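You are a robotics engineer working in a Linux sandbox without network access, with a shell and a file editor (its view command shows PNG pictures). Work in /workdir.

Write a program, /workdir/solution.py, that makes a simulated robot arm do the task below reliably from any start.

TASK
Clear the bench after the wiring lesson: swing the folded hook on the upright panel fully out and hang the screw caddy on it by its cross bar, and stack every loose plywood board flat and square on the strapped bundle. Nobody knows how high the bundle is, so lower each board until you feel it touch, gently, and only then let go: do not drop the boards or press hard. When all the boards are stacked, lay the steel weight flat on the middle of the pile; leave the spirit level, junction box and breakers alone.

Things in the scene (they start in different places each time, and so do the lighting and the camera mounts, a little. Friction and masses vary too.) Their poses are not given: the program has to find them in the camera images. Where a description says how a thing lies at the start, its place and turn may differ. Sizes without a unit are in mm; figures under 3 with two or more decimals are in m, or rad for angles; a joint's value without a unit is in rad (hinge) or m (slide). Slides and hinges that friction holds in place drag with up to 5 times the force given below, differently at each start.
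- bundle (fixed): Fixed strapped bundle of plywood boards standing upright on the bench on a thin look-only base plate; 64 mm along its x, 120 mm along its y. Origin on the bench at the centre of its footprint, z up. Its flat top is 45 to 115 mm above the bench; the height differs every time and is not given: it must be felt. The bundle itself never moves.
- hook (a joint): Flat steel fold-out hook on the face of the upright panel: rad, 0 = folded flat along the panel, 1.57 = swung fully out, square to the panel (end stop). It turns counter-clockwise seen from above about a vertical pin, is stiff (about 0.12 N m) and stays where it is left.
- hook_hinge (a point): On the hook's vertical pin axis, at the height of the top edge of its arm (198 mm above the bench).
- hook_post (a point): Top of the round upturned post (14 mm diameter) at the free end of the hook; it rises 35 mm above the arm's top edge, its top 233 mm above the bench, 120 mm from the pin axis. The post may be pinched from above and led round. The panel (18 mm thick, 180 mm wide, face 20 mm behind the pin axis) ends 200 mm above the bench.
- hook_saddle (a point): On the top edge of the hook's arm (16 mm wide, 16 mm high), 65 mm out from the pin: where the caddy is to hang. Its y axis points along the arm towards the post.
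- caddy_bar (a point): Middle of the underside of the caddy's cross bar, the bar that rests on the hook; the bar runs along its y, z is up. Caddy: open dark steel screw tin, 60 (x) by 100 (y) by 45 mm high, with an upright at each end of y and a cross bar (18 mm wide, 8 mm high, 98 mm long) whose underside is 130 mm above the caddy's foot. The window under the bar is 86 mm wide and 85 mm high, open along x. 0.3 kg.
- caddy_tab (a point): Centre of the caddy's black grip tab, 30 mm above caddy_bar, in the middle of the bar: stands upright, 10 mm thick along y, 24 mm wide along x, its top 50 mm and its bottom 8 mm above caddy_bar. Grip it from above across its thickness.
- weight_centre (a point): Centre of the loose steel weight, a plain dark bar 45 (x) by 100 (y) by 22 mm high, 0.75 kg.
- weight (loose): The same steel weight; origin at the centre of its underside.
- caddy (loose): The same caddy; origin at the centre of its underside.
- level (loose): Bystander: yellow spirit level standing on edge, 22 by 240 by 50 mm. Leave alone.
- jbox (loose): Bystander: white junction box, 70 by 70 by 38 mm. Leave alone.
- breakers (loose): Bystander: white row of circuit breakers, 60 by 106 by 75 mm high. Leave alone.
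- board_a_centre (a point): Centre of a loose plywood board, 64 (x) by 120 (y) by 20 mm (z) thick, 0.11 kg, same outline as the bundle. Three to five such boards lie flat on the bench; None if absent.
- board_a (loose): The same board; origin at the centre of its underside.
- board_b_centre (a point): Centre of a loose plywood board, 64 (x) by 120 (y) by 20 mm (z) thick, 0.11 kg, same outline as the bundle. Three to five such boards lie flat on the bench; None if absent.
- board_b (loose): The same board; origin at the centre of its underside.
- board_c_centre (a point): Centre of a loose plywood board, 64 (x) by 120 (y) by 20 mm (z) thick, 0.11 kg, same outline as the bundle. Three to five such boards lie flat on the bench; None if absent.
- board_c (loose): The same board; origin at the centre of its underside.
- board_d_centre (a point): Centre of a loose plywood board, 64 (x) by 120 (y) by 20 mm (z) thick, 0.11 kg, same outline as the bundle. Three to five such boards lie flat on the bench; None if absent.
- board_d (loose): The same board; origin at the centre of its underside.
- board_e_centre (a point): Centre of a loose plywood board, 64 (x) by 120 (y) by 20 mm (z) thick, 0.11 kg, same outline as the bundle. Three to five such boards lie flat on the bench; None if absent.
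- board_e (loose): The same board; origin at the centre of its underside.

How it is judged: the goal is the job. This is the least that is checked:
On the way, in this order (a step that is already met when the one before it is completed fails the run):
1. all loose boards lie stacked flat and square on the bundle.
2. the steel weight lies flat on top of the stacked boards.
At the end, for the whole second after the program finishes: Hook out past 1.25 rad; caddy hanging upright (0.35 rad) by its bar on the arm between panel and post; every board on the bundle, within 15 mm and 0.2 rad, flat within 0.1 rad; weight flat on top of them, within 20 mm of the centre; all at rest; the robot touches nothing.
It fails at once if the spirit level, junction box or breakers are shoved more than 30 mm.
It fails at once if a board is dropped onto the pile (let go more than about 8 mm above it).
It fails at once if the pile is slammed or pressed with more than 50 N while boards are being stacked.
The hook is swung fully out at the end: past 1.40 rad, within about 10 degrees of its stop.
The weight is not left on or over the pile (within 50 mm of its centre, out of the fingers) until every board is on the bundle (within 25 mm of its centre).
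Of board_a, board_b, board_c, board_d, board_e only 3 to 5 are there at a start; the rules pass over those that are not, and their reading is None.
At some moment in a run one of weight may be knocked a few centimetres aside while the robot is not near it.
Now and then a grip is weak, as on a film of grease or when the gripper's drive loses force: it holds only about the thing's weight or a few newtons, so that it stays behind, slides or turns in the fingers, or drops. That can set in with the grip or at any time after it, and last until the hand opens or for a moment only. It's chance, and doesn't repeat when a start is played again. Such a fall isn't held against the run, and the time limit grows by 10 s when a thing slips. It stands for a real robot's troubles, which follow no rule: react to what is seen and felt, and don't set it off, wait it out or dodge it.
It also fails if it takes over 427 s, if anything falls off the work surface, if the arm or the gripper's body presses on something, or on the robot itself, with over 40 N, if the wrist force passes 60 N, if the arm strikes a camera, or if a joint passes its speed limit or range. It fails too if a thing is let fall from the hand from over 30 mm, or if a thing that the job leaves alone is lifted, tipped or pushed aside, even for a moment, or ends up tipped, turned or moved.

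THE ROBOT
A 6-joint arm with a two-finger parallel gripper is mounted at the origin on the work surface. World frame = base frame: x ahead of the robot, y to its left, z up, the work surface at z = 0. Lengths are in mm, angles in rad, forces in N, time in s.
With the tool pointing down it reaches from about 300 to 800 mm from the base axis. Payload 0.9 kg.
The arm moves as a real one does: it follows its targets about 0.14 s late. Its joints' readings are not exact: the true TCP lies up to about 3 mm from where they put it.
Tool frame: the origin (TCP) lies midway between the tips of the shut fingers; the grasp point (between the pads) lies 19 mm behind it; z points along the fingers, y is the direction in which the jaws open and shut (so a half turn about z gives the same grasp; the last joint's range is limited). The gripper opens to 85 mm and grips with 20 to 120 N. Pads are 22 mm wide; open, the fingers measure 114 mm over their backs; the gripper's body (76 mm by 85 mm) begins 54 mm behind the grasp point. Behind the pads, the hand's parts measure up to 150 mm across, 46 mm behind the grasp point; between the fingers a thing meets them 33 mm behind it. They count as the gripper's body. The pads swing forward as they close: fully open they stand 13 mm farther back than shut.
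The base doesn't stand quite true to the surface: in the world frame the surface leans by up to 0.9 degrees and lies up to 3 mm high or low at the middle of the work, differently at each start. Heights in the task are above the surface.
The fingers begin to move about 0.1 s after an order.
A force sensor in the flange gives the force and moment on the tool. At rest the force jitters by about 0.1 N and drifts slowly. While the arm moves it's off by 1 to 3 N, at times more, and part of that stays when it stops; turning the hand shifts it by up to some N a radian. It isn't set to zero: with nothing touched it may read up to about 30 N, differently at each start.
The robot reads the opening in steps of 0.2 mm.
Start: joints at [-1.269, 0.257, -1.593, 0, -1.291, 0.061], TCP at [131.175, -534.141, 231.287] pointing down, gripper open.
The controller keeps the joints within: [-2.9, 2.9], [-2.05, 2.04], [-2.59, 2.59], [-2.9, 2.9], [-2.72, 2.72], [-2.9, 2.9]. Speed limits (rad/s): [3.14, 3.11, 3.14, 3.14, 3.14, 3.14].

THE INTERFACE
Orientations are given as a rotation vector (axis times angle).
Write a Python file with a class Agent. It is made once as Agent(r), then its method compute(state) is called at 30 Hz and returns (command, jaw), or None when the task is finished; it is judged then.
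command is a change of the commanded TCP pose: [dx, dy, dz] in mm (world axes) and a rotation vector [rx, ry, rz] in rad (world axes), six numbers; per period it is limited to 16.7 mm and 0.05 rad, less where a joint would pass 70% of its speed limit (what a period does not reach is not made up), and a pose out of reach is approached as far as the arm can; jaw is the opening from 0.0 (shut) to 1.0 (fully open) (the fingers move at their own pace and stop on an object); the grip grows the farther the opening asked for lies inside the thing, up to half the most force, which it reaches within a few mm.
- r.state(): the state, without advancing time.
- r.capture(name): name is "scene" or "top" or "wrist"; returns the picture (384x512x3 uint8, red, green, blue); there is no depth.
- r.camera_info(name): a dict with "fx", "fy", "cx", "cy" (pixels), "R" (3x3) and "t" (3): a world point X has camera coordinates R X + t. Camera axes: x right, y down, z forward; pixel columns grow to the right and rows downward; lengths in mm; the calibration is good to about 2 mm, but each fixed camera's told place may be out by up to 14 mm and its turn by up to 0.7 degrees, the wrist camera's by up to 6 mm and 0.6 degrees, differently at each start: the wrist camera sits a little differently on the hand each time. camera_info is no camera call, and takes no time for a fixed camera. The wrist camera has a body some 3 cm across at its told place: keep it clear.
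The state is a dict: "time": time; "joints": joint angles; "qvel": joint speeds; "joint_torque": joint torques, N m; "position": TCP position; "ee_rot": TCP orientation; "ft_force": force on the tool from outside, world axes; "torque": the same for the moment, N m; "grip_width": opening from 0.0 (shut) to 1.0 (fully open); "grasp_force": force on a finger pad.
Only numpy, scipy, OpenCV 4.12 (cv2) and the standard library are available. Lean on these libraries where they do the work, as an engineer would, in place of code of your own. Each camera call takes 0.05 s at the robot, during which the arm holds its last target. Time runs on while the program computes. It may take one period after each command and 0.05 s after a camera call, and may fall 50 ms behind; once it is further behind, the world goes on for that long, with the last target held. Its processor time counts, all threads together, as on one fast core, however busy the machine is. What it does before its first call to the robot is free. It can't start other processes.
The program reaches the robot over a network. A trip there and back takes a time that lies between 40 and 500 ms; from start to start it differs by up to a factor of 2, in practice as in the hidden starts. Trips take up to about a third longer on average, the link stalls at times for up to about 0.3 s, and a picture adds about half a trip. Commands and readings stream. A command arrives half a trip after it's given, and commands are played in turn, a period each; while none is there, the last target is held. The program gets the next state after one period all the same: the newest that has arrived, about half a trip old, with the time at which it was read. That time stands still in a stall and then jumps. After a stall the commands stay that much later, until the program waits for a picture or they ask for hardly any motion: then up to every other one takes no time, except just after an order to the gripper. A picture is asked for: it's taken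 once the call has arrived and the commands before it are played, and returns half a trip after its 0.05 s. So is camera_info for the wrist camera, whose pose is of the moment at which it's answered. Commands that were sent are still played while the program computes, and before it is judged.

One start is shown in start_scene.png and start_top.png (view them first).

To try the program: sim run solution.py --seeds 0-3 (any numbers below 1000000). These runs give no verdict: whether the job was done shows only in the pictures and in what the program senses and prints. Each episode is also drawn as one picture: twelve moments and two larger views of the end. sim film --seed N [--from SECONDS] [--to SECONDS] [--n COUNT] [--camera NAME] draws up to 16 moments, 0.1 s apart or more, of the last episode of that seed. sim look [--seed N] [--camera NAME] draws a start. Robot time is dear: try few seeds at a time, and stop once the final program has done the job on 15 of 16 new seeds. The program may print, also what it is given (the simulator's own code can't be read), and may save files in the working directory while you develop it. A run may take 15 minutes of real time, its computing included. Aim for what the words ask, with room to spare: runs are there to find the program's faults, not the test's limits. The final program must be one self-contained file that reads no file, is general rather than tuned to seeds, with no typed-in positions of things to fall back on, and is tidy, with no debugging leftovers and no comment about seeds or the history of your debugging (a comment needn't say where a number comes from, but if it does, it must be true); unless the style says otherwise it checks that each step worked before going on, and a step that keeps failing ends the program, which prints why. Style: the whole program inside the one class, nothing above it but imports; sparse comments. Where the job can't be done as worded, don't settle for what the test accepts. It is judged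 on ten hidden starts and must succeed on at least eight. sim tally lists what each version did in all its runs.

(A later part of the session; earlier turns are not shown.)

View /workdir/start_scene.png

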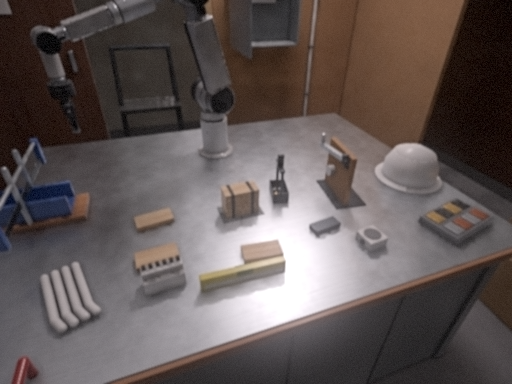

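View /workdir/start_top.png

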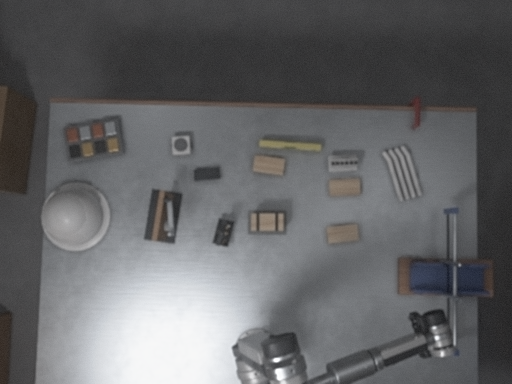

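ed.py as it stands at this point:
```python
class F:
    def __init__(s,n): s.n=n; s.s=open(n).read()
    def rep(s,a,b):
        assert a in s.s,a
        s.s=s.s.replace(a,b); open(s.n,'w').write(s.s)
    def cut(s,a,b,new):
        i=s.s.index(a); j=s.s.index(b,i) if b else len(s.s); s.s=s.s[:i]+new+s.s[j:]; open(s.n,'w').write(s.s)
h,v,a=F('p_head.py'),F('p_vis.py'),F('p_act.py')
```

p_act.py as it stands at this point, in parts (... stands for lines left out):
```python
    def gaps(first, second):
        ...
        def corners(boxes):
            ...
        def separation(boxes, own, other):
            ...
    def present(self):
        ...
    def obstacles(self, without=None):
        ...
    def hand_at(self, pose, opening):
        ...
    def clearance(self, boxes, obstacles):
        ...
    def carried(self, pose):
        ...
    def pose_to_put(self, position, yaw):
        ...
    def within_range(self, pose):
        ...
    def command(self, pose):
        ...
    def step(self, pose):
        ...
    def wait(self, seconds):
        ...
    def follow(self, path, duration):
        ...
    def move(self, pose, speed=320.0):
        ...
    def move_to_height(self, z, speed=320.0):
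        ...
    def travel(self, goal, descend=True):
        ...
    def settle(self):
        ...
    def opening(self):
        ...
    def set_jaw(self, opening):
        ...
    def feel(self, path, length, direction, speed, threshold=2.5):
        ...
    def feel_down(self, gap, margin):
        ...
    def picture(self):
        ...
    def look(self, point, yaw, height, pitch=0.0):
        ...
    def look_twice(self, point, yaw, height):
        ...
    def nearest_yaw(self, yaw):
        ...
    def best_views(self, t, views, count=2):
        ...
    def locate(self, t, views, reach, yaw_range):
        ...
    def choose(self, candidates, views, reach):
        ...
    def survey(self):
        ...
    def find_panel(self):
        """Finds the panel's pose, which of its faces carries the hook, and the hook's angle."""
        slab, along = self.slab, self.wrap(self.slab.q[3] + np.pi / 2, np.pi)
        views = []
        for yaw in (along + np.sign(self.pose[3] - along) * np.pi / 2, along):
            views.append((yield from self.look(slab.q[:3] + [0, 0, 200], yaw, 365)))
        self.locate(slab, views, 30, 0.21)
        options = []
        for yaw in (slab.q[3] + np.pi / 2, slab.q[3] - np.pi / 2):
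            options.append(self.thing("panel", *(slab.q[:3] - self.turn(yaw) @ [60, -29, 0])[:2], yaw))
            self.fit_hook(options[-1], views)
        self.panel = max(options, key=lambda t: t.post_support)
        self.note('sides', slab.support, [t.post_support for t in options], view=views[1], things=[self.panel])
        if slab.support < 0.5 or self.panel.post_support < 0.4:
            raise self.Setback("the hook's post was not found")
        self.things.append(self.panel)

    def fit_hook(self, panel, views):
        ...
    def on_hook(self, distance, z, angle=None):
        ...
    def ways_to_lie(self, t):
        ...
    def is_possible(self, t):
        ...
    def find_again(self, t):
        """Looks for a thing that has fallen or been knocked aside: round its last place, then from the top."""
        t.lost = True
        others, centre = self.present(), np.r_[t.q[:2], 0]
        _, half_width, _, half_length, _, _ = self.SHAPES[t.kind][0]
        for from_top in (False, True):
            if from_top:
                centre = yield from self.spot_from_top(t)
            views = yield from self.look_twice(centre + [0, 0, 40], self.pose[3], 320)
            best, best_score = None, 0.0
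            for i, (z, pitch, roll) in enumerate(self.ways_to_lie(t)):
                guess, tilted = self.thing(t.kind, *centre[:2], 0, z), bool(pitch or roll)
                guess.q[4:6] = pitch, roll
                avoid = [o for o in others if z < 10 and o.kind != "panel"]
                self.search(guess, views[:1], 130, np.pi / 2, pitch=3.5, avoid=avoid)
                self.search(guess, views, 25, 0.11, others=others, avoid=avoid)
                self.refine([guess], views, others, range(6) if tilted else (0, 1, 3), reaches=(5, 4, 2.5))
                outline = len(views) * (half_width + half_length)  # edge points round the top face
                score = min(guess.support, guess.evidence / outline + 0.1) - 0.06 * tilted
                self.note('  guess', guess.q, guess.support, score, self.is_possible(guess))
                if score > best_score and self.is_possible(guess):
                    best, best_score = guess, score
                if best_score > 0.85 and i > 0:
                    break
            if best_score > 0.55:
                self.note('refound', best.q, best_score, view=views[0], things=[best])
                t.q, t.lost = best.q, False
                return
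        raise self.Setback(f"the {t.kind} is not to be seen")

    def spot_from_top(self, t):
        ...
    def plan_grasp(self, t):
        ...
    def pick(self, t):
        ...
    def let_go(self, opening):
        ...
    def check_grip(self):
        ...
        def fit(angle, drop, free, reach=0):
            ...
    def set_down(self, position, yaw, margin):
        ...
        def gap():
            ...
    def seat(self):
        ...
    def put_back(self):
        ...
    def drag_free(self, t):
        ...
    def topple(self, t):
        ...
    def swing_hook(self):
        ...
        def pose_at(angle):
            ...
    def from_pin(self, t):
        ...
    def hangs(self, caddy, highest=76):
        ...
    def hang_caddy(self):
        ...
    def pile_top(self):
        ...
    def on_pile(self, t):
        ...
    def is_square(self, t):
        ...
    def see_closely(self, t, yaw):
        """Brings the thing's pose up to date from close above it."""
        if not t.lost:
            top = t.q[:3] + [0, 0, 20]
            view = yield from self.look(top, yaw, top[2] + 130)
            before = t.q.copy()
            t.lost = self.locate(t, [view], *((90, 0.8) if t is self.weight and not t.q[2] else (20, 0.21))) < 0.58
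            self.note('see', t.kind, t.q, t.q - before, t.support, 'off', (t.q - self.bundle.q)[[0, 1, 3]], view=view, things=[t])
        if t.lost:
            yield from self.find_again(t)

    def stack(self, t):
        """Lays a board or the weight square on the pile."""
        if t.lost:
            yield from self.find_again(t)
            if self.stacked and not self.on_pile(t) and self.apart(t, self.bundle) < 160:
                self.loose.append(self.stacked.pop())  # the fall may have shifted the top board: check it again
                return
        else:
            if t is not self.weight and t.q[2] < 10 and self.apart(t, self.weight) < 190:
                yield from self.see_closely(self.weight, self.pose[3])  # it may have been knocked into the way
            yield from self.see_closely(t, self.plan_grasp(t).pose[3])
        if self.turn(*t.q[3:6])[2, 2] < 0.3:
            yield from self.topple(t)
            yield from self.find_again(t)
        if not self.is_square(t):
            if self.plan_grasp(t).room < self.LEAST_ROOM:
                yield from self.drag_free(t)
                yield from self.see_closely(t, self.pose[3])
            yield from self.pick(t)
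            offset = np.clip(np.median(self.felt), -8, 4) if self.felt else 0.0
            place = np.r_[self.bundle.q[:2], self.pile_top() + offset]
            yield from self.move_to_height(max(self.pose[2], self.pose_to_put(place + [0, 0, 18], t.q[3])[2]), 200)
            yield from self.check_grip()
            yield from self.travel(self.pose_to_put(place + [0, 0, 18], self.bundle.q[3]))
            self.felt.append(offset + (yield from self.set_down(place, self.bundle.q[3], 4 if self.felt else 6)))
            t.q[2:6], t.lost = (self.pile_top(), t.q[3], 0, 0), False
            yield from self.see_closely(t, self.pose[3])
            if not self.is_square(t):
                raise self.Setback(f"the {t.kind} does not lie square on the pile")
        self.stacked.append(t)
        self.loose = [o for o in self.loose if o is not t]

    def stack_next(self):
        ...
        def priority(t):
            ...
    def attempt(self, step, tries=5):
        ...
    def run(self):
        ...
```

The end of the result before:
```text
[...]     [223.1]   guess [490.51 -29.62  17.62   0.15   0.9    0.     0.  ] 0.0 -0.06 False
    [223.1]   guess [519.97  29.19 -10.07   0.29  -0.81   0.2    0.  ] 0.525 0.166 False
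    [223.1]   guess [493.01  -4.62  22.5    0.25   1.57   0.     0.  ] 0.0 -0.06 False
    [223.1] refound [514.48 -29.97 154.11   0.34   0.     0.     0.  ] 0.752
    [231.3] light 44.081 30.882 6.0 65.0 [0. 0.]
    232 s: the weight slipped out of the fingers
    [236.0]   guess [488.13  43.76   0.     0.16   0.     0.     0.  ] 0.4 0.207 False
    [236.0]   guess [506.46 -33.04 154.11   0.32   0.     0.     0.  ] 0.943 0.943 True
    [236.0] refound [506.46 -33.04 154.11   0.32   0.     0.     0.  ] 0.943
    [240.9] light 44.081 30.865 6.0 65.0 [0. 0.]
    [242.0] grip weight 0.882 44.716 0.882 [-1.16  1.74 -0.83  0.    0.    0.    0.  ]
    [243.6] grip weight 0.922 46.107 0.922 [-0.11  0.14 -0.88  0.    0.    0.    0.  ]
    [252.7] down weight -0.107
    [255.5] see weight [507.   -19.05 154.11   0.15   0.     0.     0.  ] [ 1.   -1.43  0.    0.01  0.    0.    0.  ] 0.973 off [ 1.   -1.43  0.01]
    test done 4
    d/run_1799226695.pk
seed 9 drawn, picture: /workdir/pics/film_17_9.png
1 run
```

```bash
cd /workdir; python3 - <<'E'
from ed import *
a.rep("if best_score > 0.55:","if best_score > (0.5 if t.kind == \"caddy\" else 0.63):")
a.rep("(20, 0.21))) < 0.58","(20, 0.21))) < 0.65")
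a.rep("""                return
        else:
            if t is not self.weight and t.q[2] < 10 and self.apart(t, self.weight) < 190:
                yield from self.see_closely(self.weight, self.pose[3])  # it may have been knocked into the way
            yield from self.see_closely(t, self.plan_grasp(t).pose[3])
""","""                return
        if t is not self.weight and t.q[2] < 10 and self.apart(t, self.weight) < 190:
            yield from self.see_closely(self.weight, self.pose[3])  # it may have been knocked into the way
        yield from self.see_closely(t, self.plan_grasp(t).pose[3])
""")
E
cat > fin.py <<'E'
import re
s=''.join(open(f).read() for f in('p_head.py','p_vis.py','p_act.py'))
s=''.join(l for l in s.splitlines(True) if 'self.note(' not in l)
open('solution.py','w').write(s)
E
python3 fin.py; sed -n '15,66p;395,1100p' solution.py; awk 'length>120{print FILENAME":"FNR": "length}' solution.py
```

```text
    camera's mount. A thing's pose is q = (x, y, z, yaw, pitch, roll, extra); extra is the bundle's
    height or the hook's angle. The panel's frame lies under the pin, x along the folded hook.
    """

    # Boxes as (x0, x1, y0, y1, z0, z1).
    SHAPES = {
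        "board": [(-32, 32, -60, 60, 0, 20)],
        "weight": [(-22.5, 22.5, -50, 50, 0, 22)],
        "level": [(-11, 11, -120, 120, 0, 50)],
        "jbox": [(-35, 35, -35, 35, 0, 38)],
        "breakers": [(-30, 30, -53, 53, 0, 48), (-15, 15, -53, 53, 48, 68)],
        "caddy": [(-30, 30, -50, 50, 0, 45), (-9, 9, -49, 49, 130, 138), (-12, 12, -5, 5, 138, 180),
                  (-8, 8, -49, -43, 45, 130), (-8, 8, 43, 49, 45, 130)],
        "slab": [(-9, 9, -90, 90, 0, 200)],
        "panel": [(-30, 150, -38, -20, 0, 200)],
    }
    BREAKERS_HULL = (-30, 30, -53, 53, 0, 75)
    HOOK = [(12, 127, -8, 8, 182, 198), (113, 127, -7, 7, 198, 233)]
    POST_RADIUS = 120.0
    GRIP_WIDTH = {"board": 64.0, "weight": 45.0, "caddy": 10.0}
    TIP = 2.8  # the shut fingertips meet a surface with the TCP this far above it
    LEAST_ROOM = 3.0
    DOWN = np.diag([1.0, -1.0, -1.0])
    RATE = 30

    class Setback(Exception):
        """A step did not work; it may be tried again."""

    class Failure(Exception):
        """The job cannot be finished."""

    def __init__(self, r):
        self.r = r
        self.state = None
        self.jaw = 1.0
        self.calib = np.zeros(9)  # camera shift and turn on the hand; bench height and lean
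        self.top_shift = np.zeros(2)
        self.things, self.loose, self.stacked = [], [], []
        self.held = None
        self.felt = []  # how much higher the pile was felt than seen, each time
        self.program = self.run()

    def compute(self, state):
        self.state = state
        try:
            return next(self.program), self.jaw
        except StopIteration:
            return None
        except self.Failure as reason:
            print(f"Stopped: {reason}")
            return None

            t.evidence = sum((m.close * m.weight ** 2).sum() for m in matches)

    # ---------------------------------------------------------------- clearance

    @staticmethod
    def gaps(first, second):
        """For every pair of boxes, the gap seen from above and the first's height over the second."""
        def corners(boxes):
            return np.array([np.array(list(itertools.product(*zip(low, high)))) @ rot.T + origin
                             for rot, origin, low, high in boxes])

        def separation(boxes, own, other):
            yaws = np.array([np.arctan2(rot[1, 0], rot[0, 0]) for rot, *_ in boxes])[:, None] + np.arange(4) * np.pi / 2
            axes = np.dstack([np.cos(yaws), np.sin(yaws)])
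            return (np.einsum("iax,jcx->ijac", axes, other[..., :2]).min(3)
                    - np.einsum("iax,icx->iac", axes, own[..., :2]).max(2)[:, None]).max(2)

        a, b = corners(first), corners(second)
        return (np.maximum(separation(first, a, b), separation(second, b, a).T),
                a[..., 2].min(1)[:, None] - b[..., 2].max(1))

    def present(self):
        return [t for t in self.things if not t.lost]

    def obstacles(self, without=None):
        return [b for t in self.present() if t is not without for b in self.boxes(t, hull=True)]

    def hand_at(self, pose, opening):
        return self.hand_boxes(opening, pose[:3] - [0, 0, self.TIP], self.turn(*pose[3:]) @ self.DOWN)

    def clearance(self, boxes, obstacles):
        return np.maximum(*self.gaps(boxes, obstacles)).min()

    def carried(self, pose):
        """The held thing as it lies when the tool is at the pose."""
        rot = self.turn(*pose[3:]) @ self.DOWN
        t = self.thing(self.held.kind, 0, 0, 0)
        t.q[:3] = pose[:3] + rot @ self.held_pos
        t.q[3:6] = Rotation.from_matrix(rot @ self.held_rot).as_euler("ZYX")
        return t

    def pose_to_put(self, position, yaw):
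        """The tool pose that puts the held thing upright at the position, with the least wrist turn."""
        poses = []
        for half_turn in (0, np.pi):
            rot = self.turn(yaw + half_turn) @ self.held_rot.T
            pose = np.r_[position - rot @ self.held_pos, Rotation.from_matrix(rot @ self.DOWN).as_euler("ZYX")]
            poses += self.within_range(pose)
        return min(poses, key=lambda p: abs(p[3] - self.pose[3]))

    def within_range(self, pose):
        """The pose with its yaw brought into the last joint's range, as a list; empty if it cannot be."""
        bearing = np.arctan2(pose[1], pose[0])
        twist = self.wrap(pose[3] - bearing)
        return [np.r_[pose[:3], bearing + twist, pose[4:]]] if abs(twist) < 2.65 else []

    # ---------------------------------------------------------------- motion

    def command(self, pose):
        """One period's command towards the pose. Steps too small for the controller are saved up."""
        self.pose = np.array(pose, float)
        rot, origin = self.bench()
        shift = rot @ self.pose[:3] + origin - self.sent_pos
        twist = Rotation.from_matrix(rot @ self.turn(*self.pose[3:]) @ self.DOWN @ self.sent_rot.T).as_rotvec()
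        if np.linalg.norm(shift) < 0.075 and np.linalg.norm(twist) < 5e-4:
            return np.zeros(6)
        scale = 1 / max(1, np.linalg.norm(shift) / 15, np.linalg.norm(twist) / 0.048)
        self.sent_pos = self.sent_pos + scale * shift
        self.sent_rot = Rotation.from_rotvec(scale * twist).as_matrix() @ self.sent_rot
        return scale * np.r_[shift, twist]

    def step(self, pose):
        yield self.command(pose)
        if self.held and self.opening() < self.GRIP_WIDTH[self.held.kind] - 5:
            t, self.held = self.held, None
            t.q[:2] = self.state["position"][:2]
            raise self.Setback(f"the {t.kind} slipped out of the fingers")

    def wait(self, seconds):
        for _ in range(round(seconds * self.RATE)):
            yield from self.step(self.pose)

    def follow(self, path, duration):
        count = max(4, int(np.ceil(duration * self.RATE)))
        for s in np.arange(1, count + 1) / count:
            yield from self.step(path(s * s * (3 - 2 * s)))

    def move(self, pose, speed=320.0):
        start, change = self.pose.copy(), np.asarray(pose, float) - self.pose
        distance, angle = np.linalg.norm(change[:3]), np.linalg.norm(change[3:])
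        acceleration = 700 if self.held else 1300
        if distance > 0.01 or angle > 1e-4:
            yield from self.follow(lambda s: start + s * change,
                                   max(1.5 * distance / speed, np.sqrt(6 * distance / acceleration), 1.15 * angle))

    def move_to_height(self, z, speed=320.0):
        yield from self.move(np.r_[self.pose[:2], z, self.pose[3:]], speed)

    def travel(self, goal, descend=True):
        """Goes to the pose, as low as the things along the way allow."""
        level, obstacles = 0.0, self.obstacles(self.held)
        for s in np.linspace(0, 1, 3 + int(np.linalg.norm((goal - self.pose)[:4] * [1, 1, 0, 100]) / 20)):
            pose = self.pose + s * (goal - self.pose)
            boxes = self.hand_at(pose, max(85 * self.jaw, self.opening()))
            beside, above = self.gaps(boxes + (self.boxes(self.carried(pose)) if self.held else []), obstacles)
            level = max(level, pose[2] + 16 - above[beside < 16].min(initial=1e3))
        if self.pose[2] < level:
            yield from self.move_to_height(level, 200)
        yield from self.move(np.r_[goal[:2], max(goal[2], level), goal[3:]])
        if descend:
            yield from self.move(goal, 150)

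    def settle(self):
        """Waits until the arm has come to rest, then makes up any motion that it missed."""
        for _ in range(3):
            still = 0
            for tick in range(2 * self.RATE):
                yield from self.step(self.pose)
                error = np.linalg.norm(self.state["position"] - self.sent_pos)
                still = (still + 1) * (abs(self.state["qvel"]).max() < 0.012)
                if still >= 3 and (error < 1.2 or tick > self.RATE):
                    break
            if error < 1.2 or not still:
                return
            self.sent_pos = np.array(self.state["position"])
            self.sent_rot = Rotation.from_rotvec(self.state["ee_rot"]).as_matrix()
        raise self.Setback("the arm does not reach its target")

    def opening(self):
        return 85 * self.state["grip_width"]

    def set_jaw(self, opening):
        """Moves the fingers and waits until they have arrived or stopped on something."""
        self.jaw = float(np.clip(opening / 85, 0, 1))
        start, readings = self.state["time"], []
        while self.state["time"] < start + 4:
            yield from self.step(self.pose)
            now = self.state["time"]
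            readings.append((now, self.opening()))
            stopped = np.ptp([w for t, w in readings if t > now - 0.15]) < 0.3 and now > start + 0.2
            if stopped and (now > start + 1.6 or abs(self.opening() - opening) < 1.2):
                return

    def feel(self, path, length, direction, speed, threshold=2.5):
        """Creeps along path(0..length mm) at speed(mm gone) until a force resists; returns whether one did."""
        yield from self.settle()
        history, gone, stale = [], 0.0, 0
        while gone < length + 0.6 * speed(length):
            now, push = self.state["time"], -self.state["ft_force"] @ direction
            stale = stale + 1 if history and now == history[-1][0] else 0
            history.append((now, push))
            before = [f for t, f in history if now - 2.0 < t < now - 0.5] or [f for _, f in history[:5]]
            self.unloaded = np.median(before)
            if push - self.unloaded > threshold:
                yield from self.step(path(max(min(gone, length) - 0.2 * speed(gone), 0)))
                return True
            if stale < 2:
                gone += speed(gone) / self.RATE
            yield from self.step(path(min(gone, length)))
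        return False

    def feel_down(self, gap, margin):
        """Lowers until a touch, which is expected `gap` below, give or take `margin`."""
        start = self.pose.copy()
        return (yield from self.feel(lambda s: start - [0, 0, s, 0, 0, 0], max(gap, 0) + margin, np.array([0, 0, -1.0]),
                                     lambda s: 3.5 if s < gap - margin else 1.1))

    # ---------------------------------------------------------------- looking

    def picture(self):
        yield from self.settle()
        image = self.r.capture("wrist")
        return self.make_view(image, self.r.state())

    def look(self, point, yaw, height, pitch=0.0):
        """A picture with the point in the part of the frame that the fingers leave free."""
        rot = self.turn(yaw, pitch) @ self.DOWN
        ray, eye = rot @ self.mount_rot @ [0, -0.22, 1], rot @ self.mount_pos
        pos = point - ray * (point[2] - height - eye[2]) / ray[2] - eye
        pos[:2] *= np.clip(np.hypot(*pos[:2]), 320, np.sqrt(790 ** 2 - height ** 2)) / np.hypot(*pos[:2])
        poses = self.within_range(np.r_[pos, yaw, pitch, 0])
        if not poses:
            return (yield from self.look(point, yaw + np.pi, height, pitch))
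        if self.clearance(self.hand_at(poses[0], 85), self.obstacles()) < 16:
            return (yield from self.look(point, yaw, height + 20, pitch))
        self.jaw = 1.0
        yield from self.travel(poses[0])
        return (yield from self.picture())

    def look_twice(self, point, yaw, height):
        views = []
        for side in (-50, 50):
            views.append((yield from self.look(point + self.turn(yaw) @ [0, side, 0], yaw, height)))
        return views

    def nearest_yaw(self, yaw):
        return self.pose[3] + self.wrap(yaw - self.pose[3], np.pi)

    def best_views(self, t, views, count=2):
        return sorted(views, key=lambda v: -len(self.visible(t, v, 10, self.present())[0]))[:count]

    def locate(self, t, views, reach, yaw_range):
        avoid = [o for o in self.present() if o is not t and o.kind != "panel" and t.q[2] < 10]
        self.search(t, self.best_views(t, views), reach, yaw_range, others=self.present(), avoid=avoid)
        self.refine([t], views, self.present())
        return t.support

    def choose(self, candidates, views, reach):
        """The candidate that the views bear out best."""
        for t in candidates:
            self.locate(t, views, reach, 0.31)
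        return max(candidates, key=lambda t: t.support, default=None)

    def survey(self):
        """Finds the things roughly from the top, then calibrates the wrist camera on the wooden ones."""
        found = self.scan(self.r.capture("top"), self.r.camera_info("top"))
        info = self.r.camera_info("wrist")
        state = self.r.state()
        self.sent_pos, self.sent_rot = np.array(state["position"]), Rotation.from_rotvec(state["ee_rot"]).as_matrix()
        self.pose = np.r_[self.sent_pos, Rotation.from_matrix(self.sent_rot @ self.DOWN).as_euler("ZYX")]
        self.mount_rot = self.sent_rot.T @ np.array(info["R"]).T
        self.mount_pos = self.sent_rot.T @ (-np.array(info["R"]).T @ info["t"] - self.sent_pos)
        self.focal, self.centre = np.array([info["fx"], info["fy"]]), np.array([info["cx"], info["cy"]])

        kinds = {k: [t for t in found if t.kind == k] for k in ("bundle", *self.SHAPES)}
        if not kinds["board"] or not kinds["weight"]:
            raise self.Failure("the top camera shows no boards or no weight")
        self.bundle, self.slab, self.caddy = kinds["bundle"][0], kinds["slab"][0], kinds["caddy"][0]
        self.bundle.q[6] = 80
        self.things = wooden = [self.bundle] + kinds["board"]
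        spots = np.array([t.q[:3] for t in wooden])
        middle = (spots.min(0) + spots.max(0)) / 2
        corner = np.array([spots[:, 0].max() + 50, spots[:, 1].min() + 90, 0])
        right = np.pi / 2
        yield from self.move_to_height(300)
        views = []
        for point, yaw, pitch in ((middle, -right, 0.0), (middle, -right, -0.4), (middle, 0, 0.0), (corner, 0, 0.0),
                                  (kinds["weight"][0].q[:3] - [50, 0, 0], 0, 0.0), (middle, right, -0.4),
                                  (self.bundle.q[:3], right, 0.3)):
            views.append((yield from self.look(point, yaw, 290, pitch)))

        for t in wooden:
            heights = np.arange(45, 116, 10) if t is self.bundle else None
            t.support = self.search(t, self.best_views(t, views[:5]), 45, 0.11, heights, wooden)
        matches = []
        for t, view in itertools.product(wooden, views):
            if len(self.visible(t, view, 10, wooden)[0]) > 20:
                pose = t.q.copy()
                if self.search(t, [view], 20, 0, None, wooden, 2.0) > 0.4:
                    matches.append(self.measure(t, view, 3, wooden))
                t.q = pose
        self.solve(wooden, matches, calibrate=True)
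        self.refine(wooden, views, wooden, calibrate=True)
< truncated lines 306-473 >
....q[:3] - pivot) - [0, 0, drop]
            if reach:
                self.search(t, [view], reach, 0, others=self.present(), pitch=1.5)
            self.refine([t], [view], self.present(), free, reaches=(5, 3, 2.5))
            return t

        best = unturned = fit(0, 0, (0, 1, 2))
        if best.support < 0.62:
            slid = [fit(0, drop, (0, 1, 2), 9) for drop in (0, 7, 14, 22)]
            turned = [] if is_caddy else [fit(sign * angle, drop, (0, 1, 2, 5), 15) for sign in (1, -1)
                                          for angle in (0.15, 0.3, 0.5, 0.75) for drop in (0, 8)]
            for group in (slid, turned):
                for t in group:
                    between_pads = abs((t.q[:3] - expected.q[:3]) @ rot[:, 1]) < 3
                    lead = 1.0 if any(best is g for g in group) else 1.4
                    if between_pads and t.support > 0.65 and t.evidence > lead * best.evidence:
                        best = t
        if best.support < 0.35:
            raise self.Setback(f"the {best.kind} has shifted too far in the fingers")
        if best is unturned and abs(best.q[2] - expected.q[2]) < 3:
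            best = fit(0, 0, (0, 1))
        else:
            self.shifted = True
        self.held_pos, self.held_rot = rot.T @ (best.q[:3] - pos), rot.T @ self.turn(*best.q[3:6])

    def set_down(self, position, yaw, margin):
        """Lowers the held thing onto the place by feel and lets go; returns how much higher it was felt."""
        t = self.held

        def gap():
            return self.carried(self.pose).q[2] - position[2]

        yield from self.check_grip()
        for _ in range(3):
            yield from self.move(self.pose_to_put(position + [0, 0, gap()], yaw), 40)
            if (yield from self.feel_down(gap(), margin)):
                if t.kind != "caddy" and (self.shifted or gap() > 3):
                    yield from self.seat()
                break
            before = gap()
            yield from self.check_grip()
            if gap() > before + 2.5:
                break  # it rests on the place and has slid up between weak fingers
        else:
            raise self.Setback(f"the {t.kind} touched nothing where it was to rest")
        yield from self.wait(0.4)
        t.q = self.carried(self.pose).q
        felt = t.q[2] - position[2]
        yield from self.let_go(self.slack_opening)
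        return felt

    def seat(self):
        """Eases the grip and lowers on, so that a thing which touches with one end pivots flat."""
        start = self.pose[2]
        self.jaw = (self.GRIP_WIDTH[self.held.kind] - 1) / 85
        yield from self.wait(0.8)
        while self.state["ft_force"][2] - self.unloaded < 10 and self.pose[2] > start - 25:
            yield from self.step(self.pose - [0, 0, 1.3 / self.RATE, 0, 0, 0])

    def put_back(self):
        """Returns the held thing to where it was taken from, by feel: how low it hangs is not known."""
        t = self.held
        if t.kind == "caddy" and self.hangs(self.carried(self.pose), 135):
            rest = 68
        else:
            rest, droop = self.picked_from[2], {"board": 100, "weight": 65, "caddy": 40}[t.kind]
            yield from self.move_to_height(self.pose[2] + droop, 100)
            yield from self.travel(np.r_[self.picked_pose[:2], self.pose[2], self.picked_pose[3:]])
            yield from self.move(self.picked_pose + [0, 0, droop, 0, 0, 0], 150)
        yield from self.feel_down(self.carried(self.pose).q[2] - rest + 4, 4)
        t.q = self.carried(self.pose).q
        yield from self.let_go(self.slack_opening)

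    def drag_free(self, t):
        """Slides a hemmed-in thing into the open, with the shut fingertips pressed on its top."""
        top, obstacles = t.q[2] + self.SHAPES[t.kind][0][5], self.obstacles(t)
        lie, now = t.q.copy(), self.clearance(self.boxes(t), obstacles)
        options = []
        for heading, length in itertools.product(np.arange(12) * np.pi / 6 + t.q[3], (20, 35, 55)):
            shift = self.turn(heading) @ [length, 0, 0]
            path = [b for s in np.linspace(0.25, 1, 4) for b in self.boxes(self.thing(t.kind, *(lie[:2] + s * shift[:2]), lie[3]))]
            if self.clearance(path, obstacles) < min(now - 1, 12):
                continue
            t.q[:3] = lie[:3] + shift
            merit = self.plan_grasp(t).merit
            t.q[:3] = lie[:3]
            for quarter in range(4):
                for pose in self.within_range(np.r_[lie[:2], top + self.TIP, lie[3] + quarter * np.pi / 2, 0, 0]):
                    hand = self.hand_at(pose, 0) + self.hand_at(pose + np.r_[shift, 0, 0, 0], 0)
                    hand_room = self.clearance(hand, obstacles)
                    if hand_room > self.LEAST_ROOM:
                        options.append((merit + min(hand_room, 10) - 0.08 * length, pose, shift))
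        if not options:
            raise self.Setback(f"the {t.kind} is hemmed in")
        _, pose, shift = max(options, key=lambda o: o[0])
        self.jaw = 0.0
        yield from self.travel(pose + [0, 0, 30, 0, 0, 0])
        yield from self.set_jaw(0)
        yield from self.move(pose + [0, 0, 5, 0, 0, 0], 50)
        yield from self.settle()
        unloaded = self.state["ft_force"][2]
        if not (yield from self.feel_down(5, 5)):
            raise self.Setback(f"the fingertips did not meet the {t.kind}")
        yield from self.wait(0.5)
        count = int(np.linalg.norm(shift) / 8 * self.RATE)
        for _ in range(count):
            ease = np.clip(0.04 * (self.state["ft_force"][2] - unloaded - 14), -0.5, 1.5) / self.RATE
            yield from self.step(self.pose + np.r_[shift[:2] / count, ease, 0, 0, 0])
        yield from self.wait(0.3)
        yield from self.move_to_height(self.pose[2] + 30, 60)
        t.q[:3] += shift

    def topple(self, t):
        """Pushes over a thing that has landed on its edge or end, from the side with more room."""
        normal = self.turn(*t.q[3:6])[:, 2] * [1, 1, 0]
        normal /= np.linalg.norm(normal)
        middle = t.q[:3] + 10 * self.turn(*t.q[3:6])[:, 2]
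        height, obstacles, options = 2 * middle[2], self.obstacles(t), []
        for direction, half_turn in itertools.product((normal, -normal), (0, np.pi)):
            yaw = np.arctan2(direction[1], direction[0]) + np.pi / 2 + half_turn
            for pose in self.within_range(np.r_[(middle - 42 * direction)[:2], height - 14 + self.TIP, yaw, 0, 0]):
                push = np.r_[direction * (22 + 0.6 * height), 0, 0, 0]
                fallen = self.thing(t.kind, *(middle + (10 + height / 2) * direction)[:2], t.q[3])
                swept = self.hand_at(pose, 0) + self.hand_at(pose + push, 0)
                if self.clearance(swept, obstacles) > self.LEAST_ROOM:
                    options.append((self.clearance(self.boxes(fallen), obstacles), pose, push))
        if not options:
            raise self.Setback(f"the {t.kind} stands on edge where it cannot be pushed over")
        _, pose, push = max(options, key=lambda o: o[0])
        self.jaw = 0.0
        yield from self.travel(pose + [0, 0, 35, 0, 0, 0])
        yield from self.set_jaw(0)
        yield from self.move(pose, 50)
        length = np.linalg.norm(push)
        yield from self.feel(lambda s: pose + push * s / length, length, push[:3] / length, lambda s: 8.0, 8.0)
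        yield from self.move_to_height(self.pose[2] + 60, 100)
        t.lost = True

    # ---------------------------------------------------------------- the steps of the job

    def swing_hook(self):
        """Takes the post loosely between the pads and leads it round until the stop is felt."""
        out, start = np.pi / 2, self.panel.q[6]
        bearing = np.arctan2(self.panel.q[1], self.panel.q[0])
        yaw = bearing + self.wrap(self.panel.q[3] + out / 2 - bearing, np.pi) - out / 2

        def pose_at(angle):
            return np.r_[self.on_hook(self.POST_RADIUS, 209 + self.TIP, angle), yaw + angle, 0, 0]

        self.jaw = 40 / 85
        yield from self.travel(pose_at(start) + [0, 0, 45, 0, 0, 0])
        yield from self.settle()
        yield from self.move(pose_at(start), 70)
        yield from self.set_jaw(17)
        near = max(start, out - 0.035)
        yield from self.follow(lambda s: pose_at(start + s * (near - start)), 0.5 + 2.2 * (near - start))
        tangent = -self.turn(self.panel.q[3])[:, 0]
        felt = yield from self.feel(lambda s: pose_at(near + s / self.POST_RADIUS), 12, tangent, lambda s: 1.5, 4.0)
        self.panel.q[6] = out
        yield from self.let_go(40)
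        views = yield from self.look_twice(self.on_hook(40, 200), yaw + out, 340)
        self.fit_hook(self.panel, views)
        if self.panel.q[6] < out - 0.05:
            raise self.Setback("the hook is not fully out")

    def from_pin(self, t):
        """How far the thing lies from the pin, along the hook's arm and across it."""
        return ((t.q[:3] - self.panel.q[:3]) @ self.turn(self.panel.q[3] + self.panel.q[6]))[:2]

    def hangs(self, caddy, highest=76):
        along, across = self.from_pin(caddy)
        return 20 < along < 108 and abs(across) < 25 and 55 < caddy.q[2] < highest

    def hang_caddy(self):
        """Threads the caddy's window over the post, then lowers its bar onto the arm."""
        caddy, heading = self.caddy, self.panel.q[3] + self.panel.q[6]
        if not caddy.lost:
            views = yield from self.look_twice(caddy.q[:3] + [0, 0, 100], self.nearest_yaw(caddy.q[3]), 290)
            caddy.lost = self.locate(caddy, views, 25, 0.31) < 0.45
        if caddy.lost:
            yield from self.find_again(caddy)
        if self.hangs(caddy):
            return
        along = self.from_pin(caddy)[0]
        yield from self.pick(caddy)
        if along < 175:  # beside the arm: come out past the post first
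            outward = self.turn(heading) @ [185 - along, 0, 14]
            yield from self.travel(self.pose + np.r_[outward, 0, 0, 0], descend=False)
        yield from self.travel(self.pose_to_put(self.on_hook(185, 34), heading), descend=False)
        yield from self.move(self.pose_to_put(self.on_hook(185, 126), heading), 200)
        yield from self.check_grip()
        yield from self.move(self.pose_to_put(self.on_hook(185, 126), heading), 60)
        yield from self.move(self.pose_to_put(self.on_hook(65, 126), heading), 120)
        yield from self.check_grip()
        yield from self.move(self.pose_to_put(self.on_hook(65, 68 + 18), heading), 80)
        yield from self.set_down(self.on_hook(65, 68), heading, 5)
        view = yield from self.look(self.on_hook(65, 170), self.pose[3], 340)
        caddy.q[2:6] = 68, caddy.q[3], 0, 0
        self.locate(caddy, [view], 15, 0.2)
        if caddy.support < 0.4 or not self.hangs(caddy):
            raise self.Setback("the caddy is not seen hanging on the hook")
        caddy.lost = False

    def pile_top(self):
        return self.bundle.q[6] + 20 * len(self.stacked)

    def on_pile(self, t):
        return abs(t.q[2] - self.pile_top()) < 6 and self.apart(t, self.bundle) < 70

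    def is_square(self, t):
        askew = abs(self.wrap(t.q[3] - self.bundle.q[3], np.pi))
        return self.on_pile(t) and self.apart(t, self.bundle) < 6 and askew < 0.07

    def see_closely(self, t, yaw):
        """Brings the thing's pose up to date from close above it."""
        if not t.lost:
            top = t.q[:3] + [0, 0, 20]
            view = yield from self.look(top, yaw, top[2] + 130)
            before = t.q.copy()
            t.lost = self.locate(t, [view], *((90, 0.8) if t is self.weight and not t.q[2] else (20, 0.21))) < 0.65
        if t.lost:
            yield from self.find_again(t)

    def stack(self, t):
        """Lays a board or the weight square on the pile."""
        if t.lost:
            yield from self.find_again(t)
            if self.stacked and not self.on_pile(t) and self.apart(t, self.bundle) < 160:
                self.loose.append(self.stacked.pop())  # the fall may have shifted the top board: check it again
                return
        if t is not self.weight and t.q[2] < 10 and self.apart(t, self.weight) < 190:
            yield from self.see_closely(self.weight, self.pose[3])  # it may have been knocked into the way
        yield from self.see_closely(t, self.plan_grasp(t).pose[3])
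        if self.turn(*t.q[3:6])[2, 2] < 0.3:
            yield from self.topple(t)
            yield from self.find_again(t)
        if not self.is_square(t):
            if self.plan_grasp(t).room < self.LEAST_ROOM:
                yield from self.drag_free(t)
                yield from self.see_closely(t, self.pose[3])
            yield from self.pick(t)
            offset = np.clip(np.median(self.felt), -8, 4) if self.felt else 0.0
            place = np.r_[self.bundle.q[:2], self.pile_top() + offset]
            yield from self.move_to_height(max(self.pose[2], self.pose_to_put(place + [0, 0, 18], t.q[3])[2]), 200)
            yield from self.check_grip()
            yield from self.travel(self.pose_to_put(place + [0, 0, 18], self.bundle.q[3]))
            self.felt.append(offset + (yield from self.set_down(place, self.bundle.q[3], 4 if self.felt else 6)))
            t.q[2:6], t.lost = (self.pile_top(), t.q[3], 0, 0), False
            yield from self.see_closely(t, self.pose[3])
            if not self.is_square(t):
                raise self.Setback(f"the {t.kind} does not lie square on the pile")
        self.stacked.append(t)
        self.loose = [o for o in self.loose if o is not t]

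    def stack_next(self):
        """Takes the boards with room round them first, the nearest before the pile grows; the weight last."""
        def priority(t):
            if t.lost or t.q[2] > 3:
                return 100 + t.q[2] + 1000 * t.lost
            return min(self.plan_grasp(t).room, 5) - self.apart(t, self.bundle) / 200

        yield from self.stack(max(self.loose, key=priority) if self.loose else self.weight)

    def attempt(self, step, tries=5):
        for _ in range(tries):
            try:
                if self.held:
                    yield from self.put_back()
                yield from step()
                return
            except self.Setback as trouble:
                reason = trouble
                print(f"{self.state['time']:.0f} s: {reason}")
            if not self.held:
                yield from self.move_to_height(self.pose[2] + 50, 100)
        raise self.Failure(f"{reason} ({tries} tries)")

    def run(self):
        yield from self.attempt(self.survey, 2)
        for step in (self.find_panel, self.swing_hook, self.hang_caddy):
            yield from self.attempt(step)
        while not any(t is self.weight for t in self.stacked):
            yield from self.attempt(self.stack_next)
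        print(f"Done: hook out, caddy hung, {len(self.stacked) - 1} boards and the weight stacked.")
solution.py:219: 123
solution.py:394: 126
solution.py:895: 131
```

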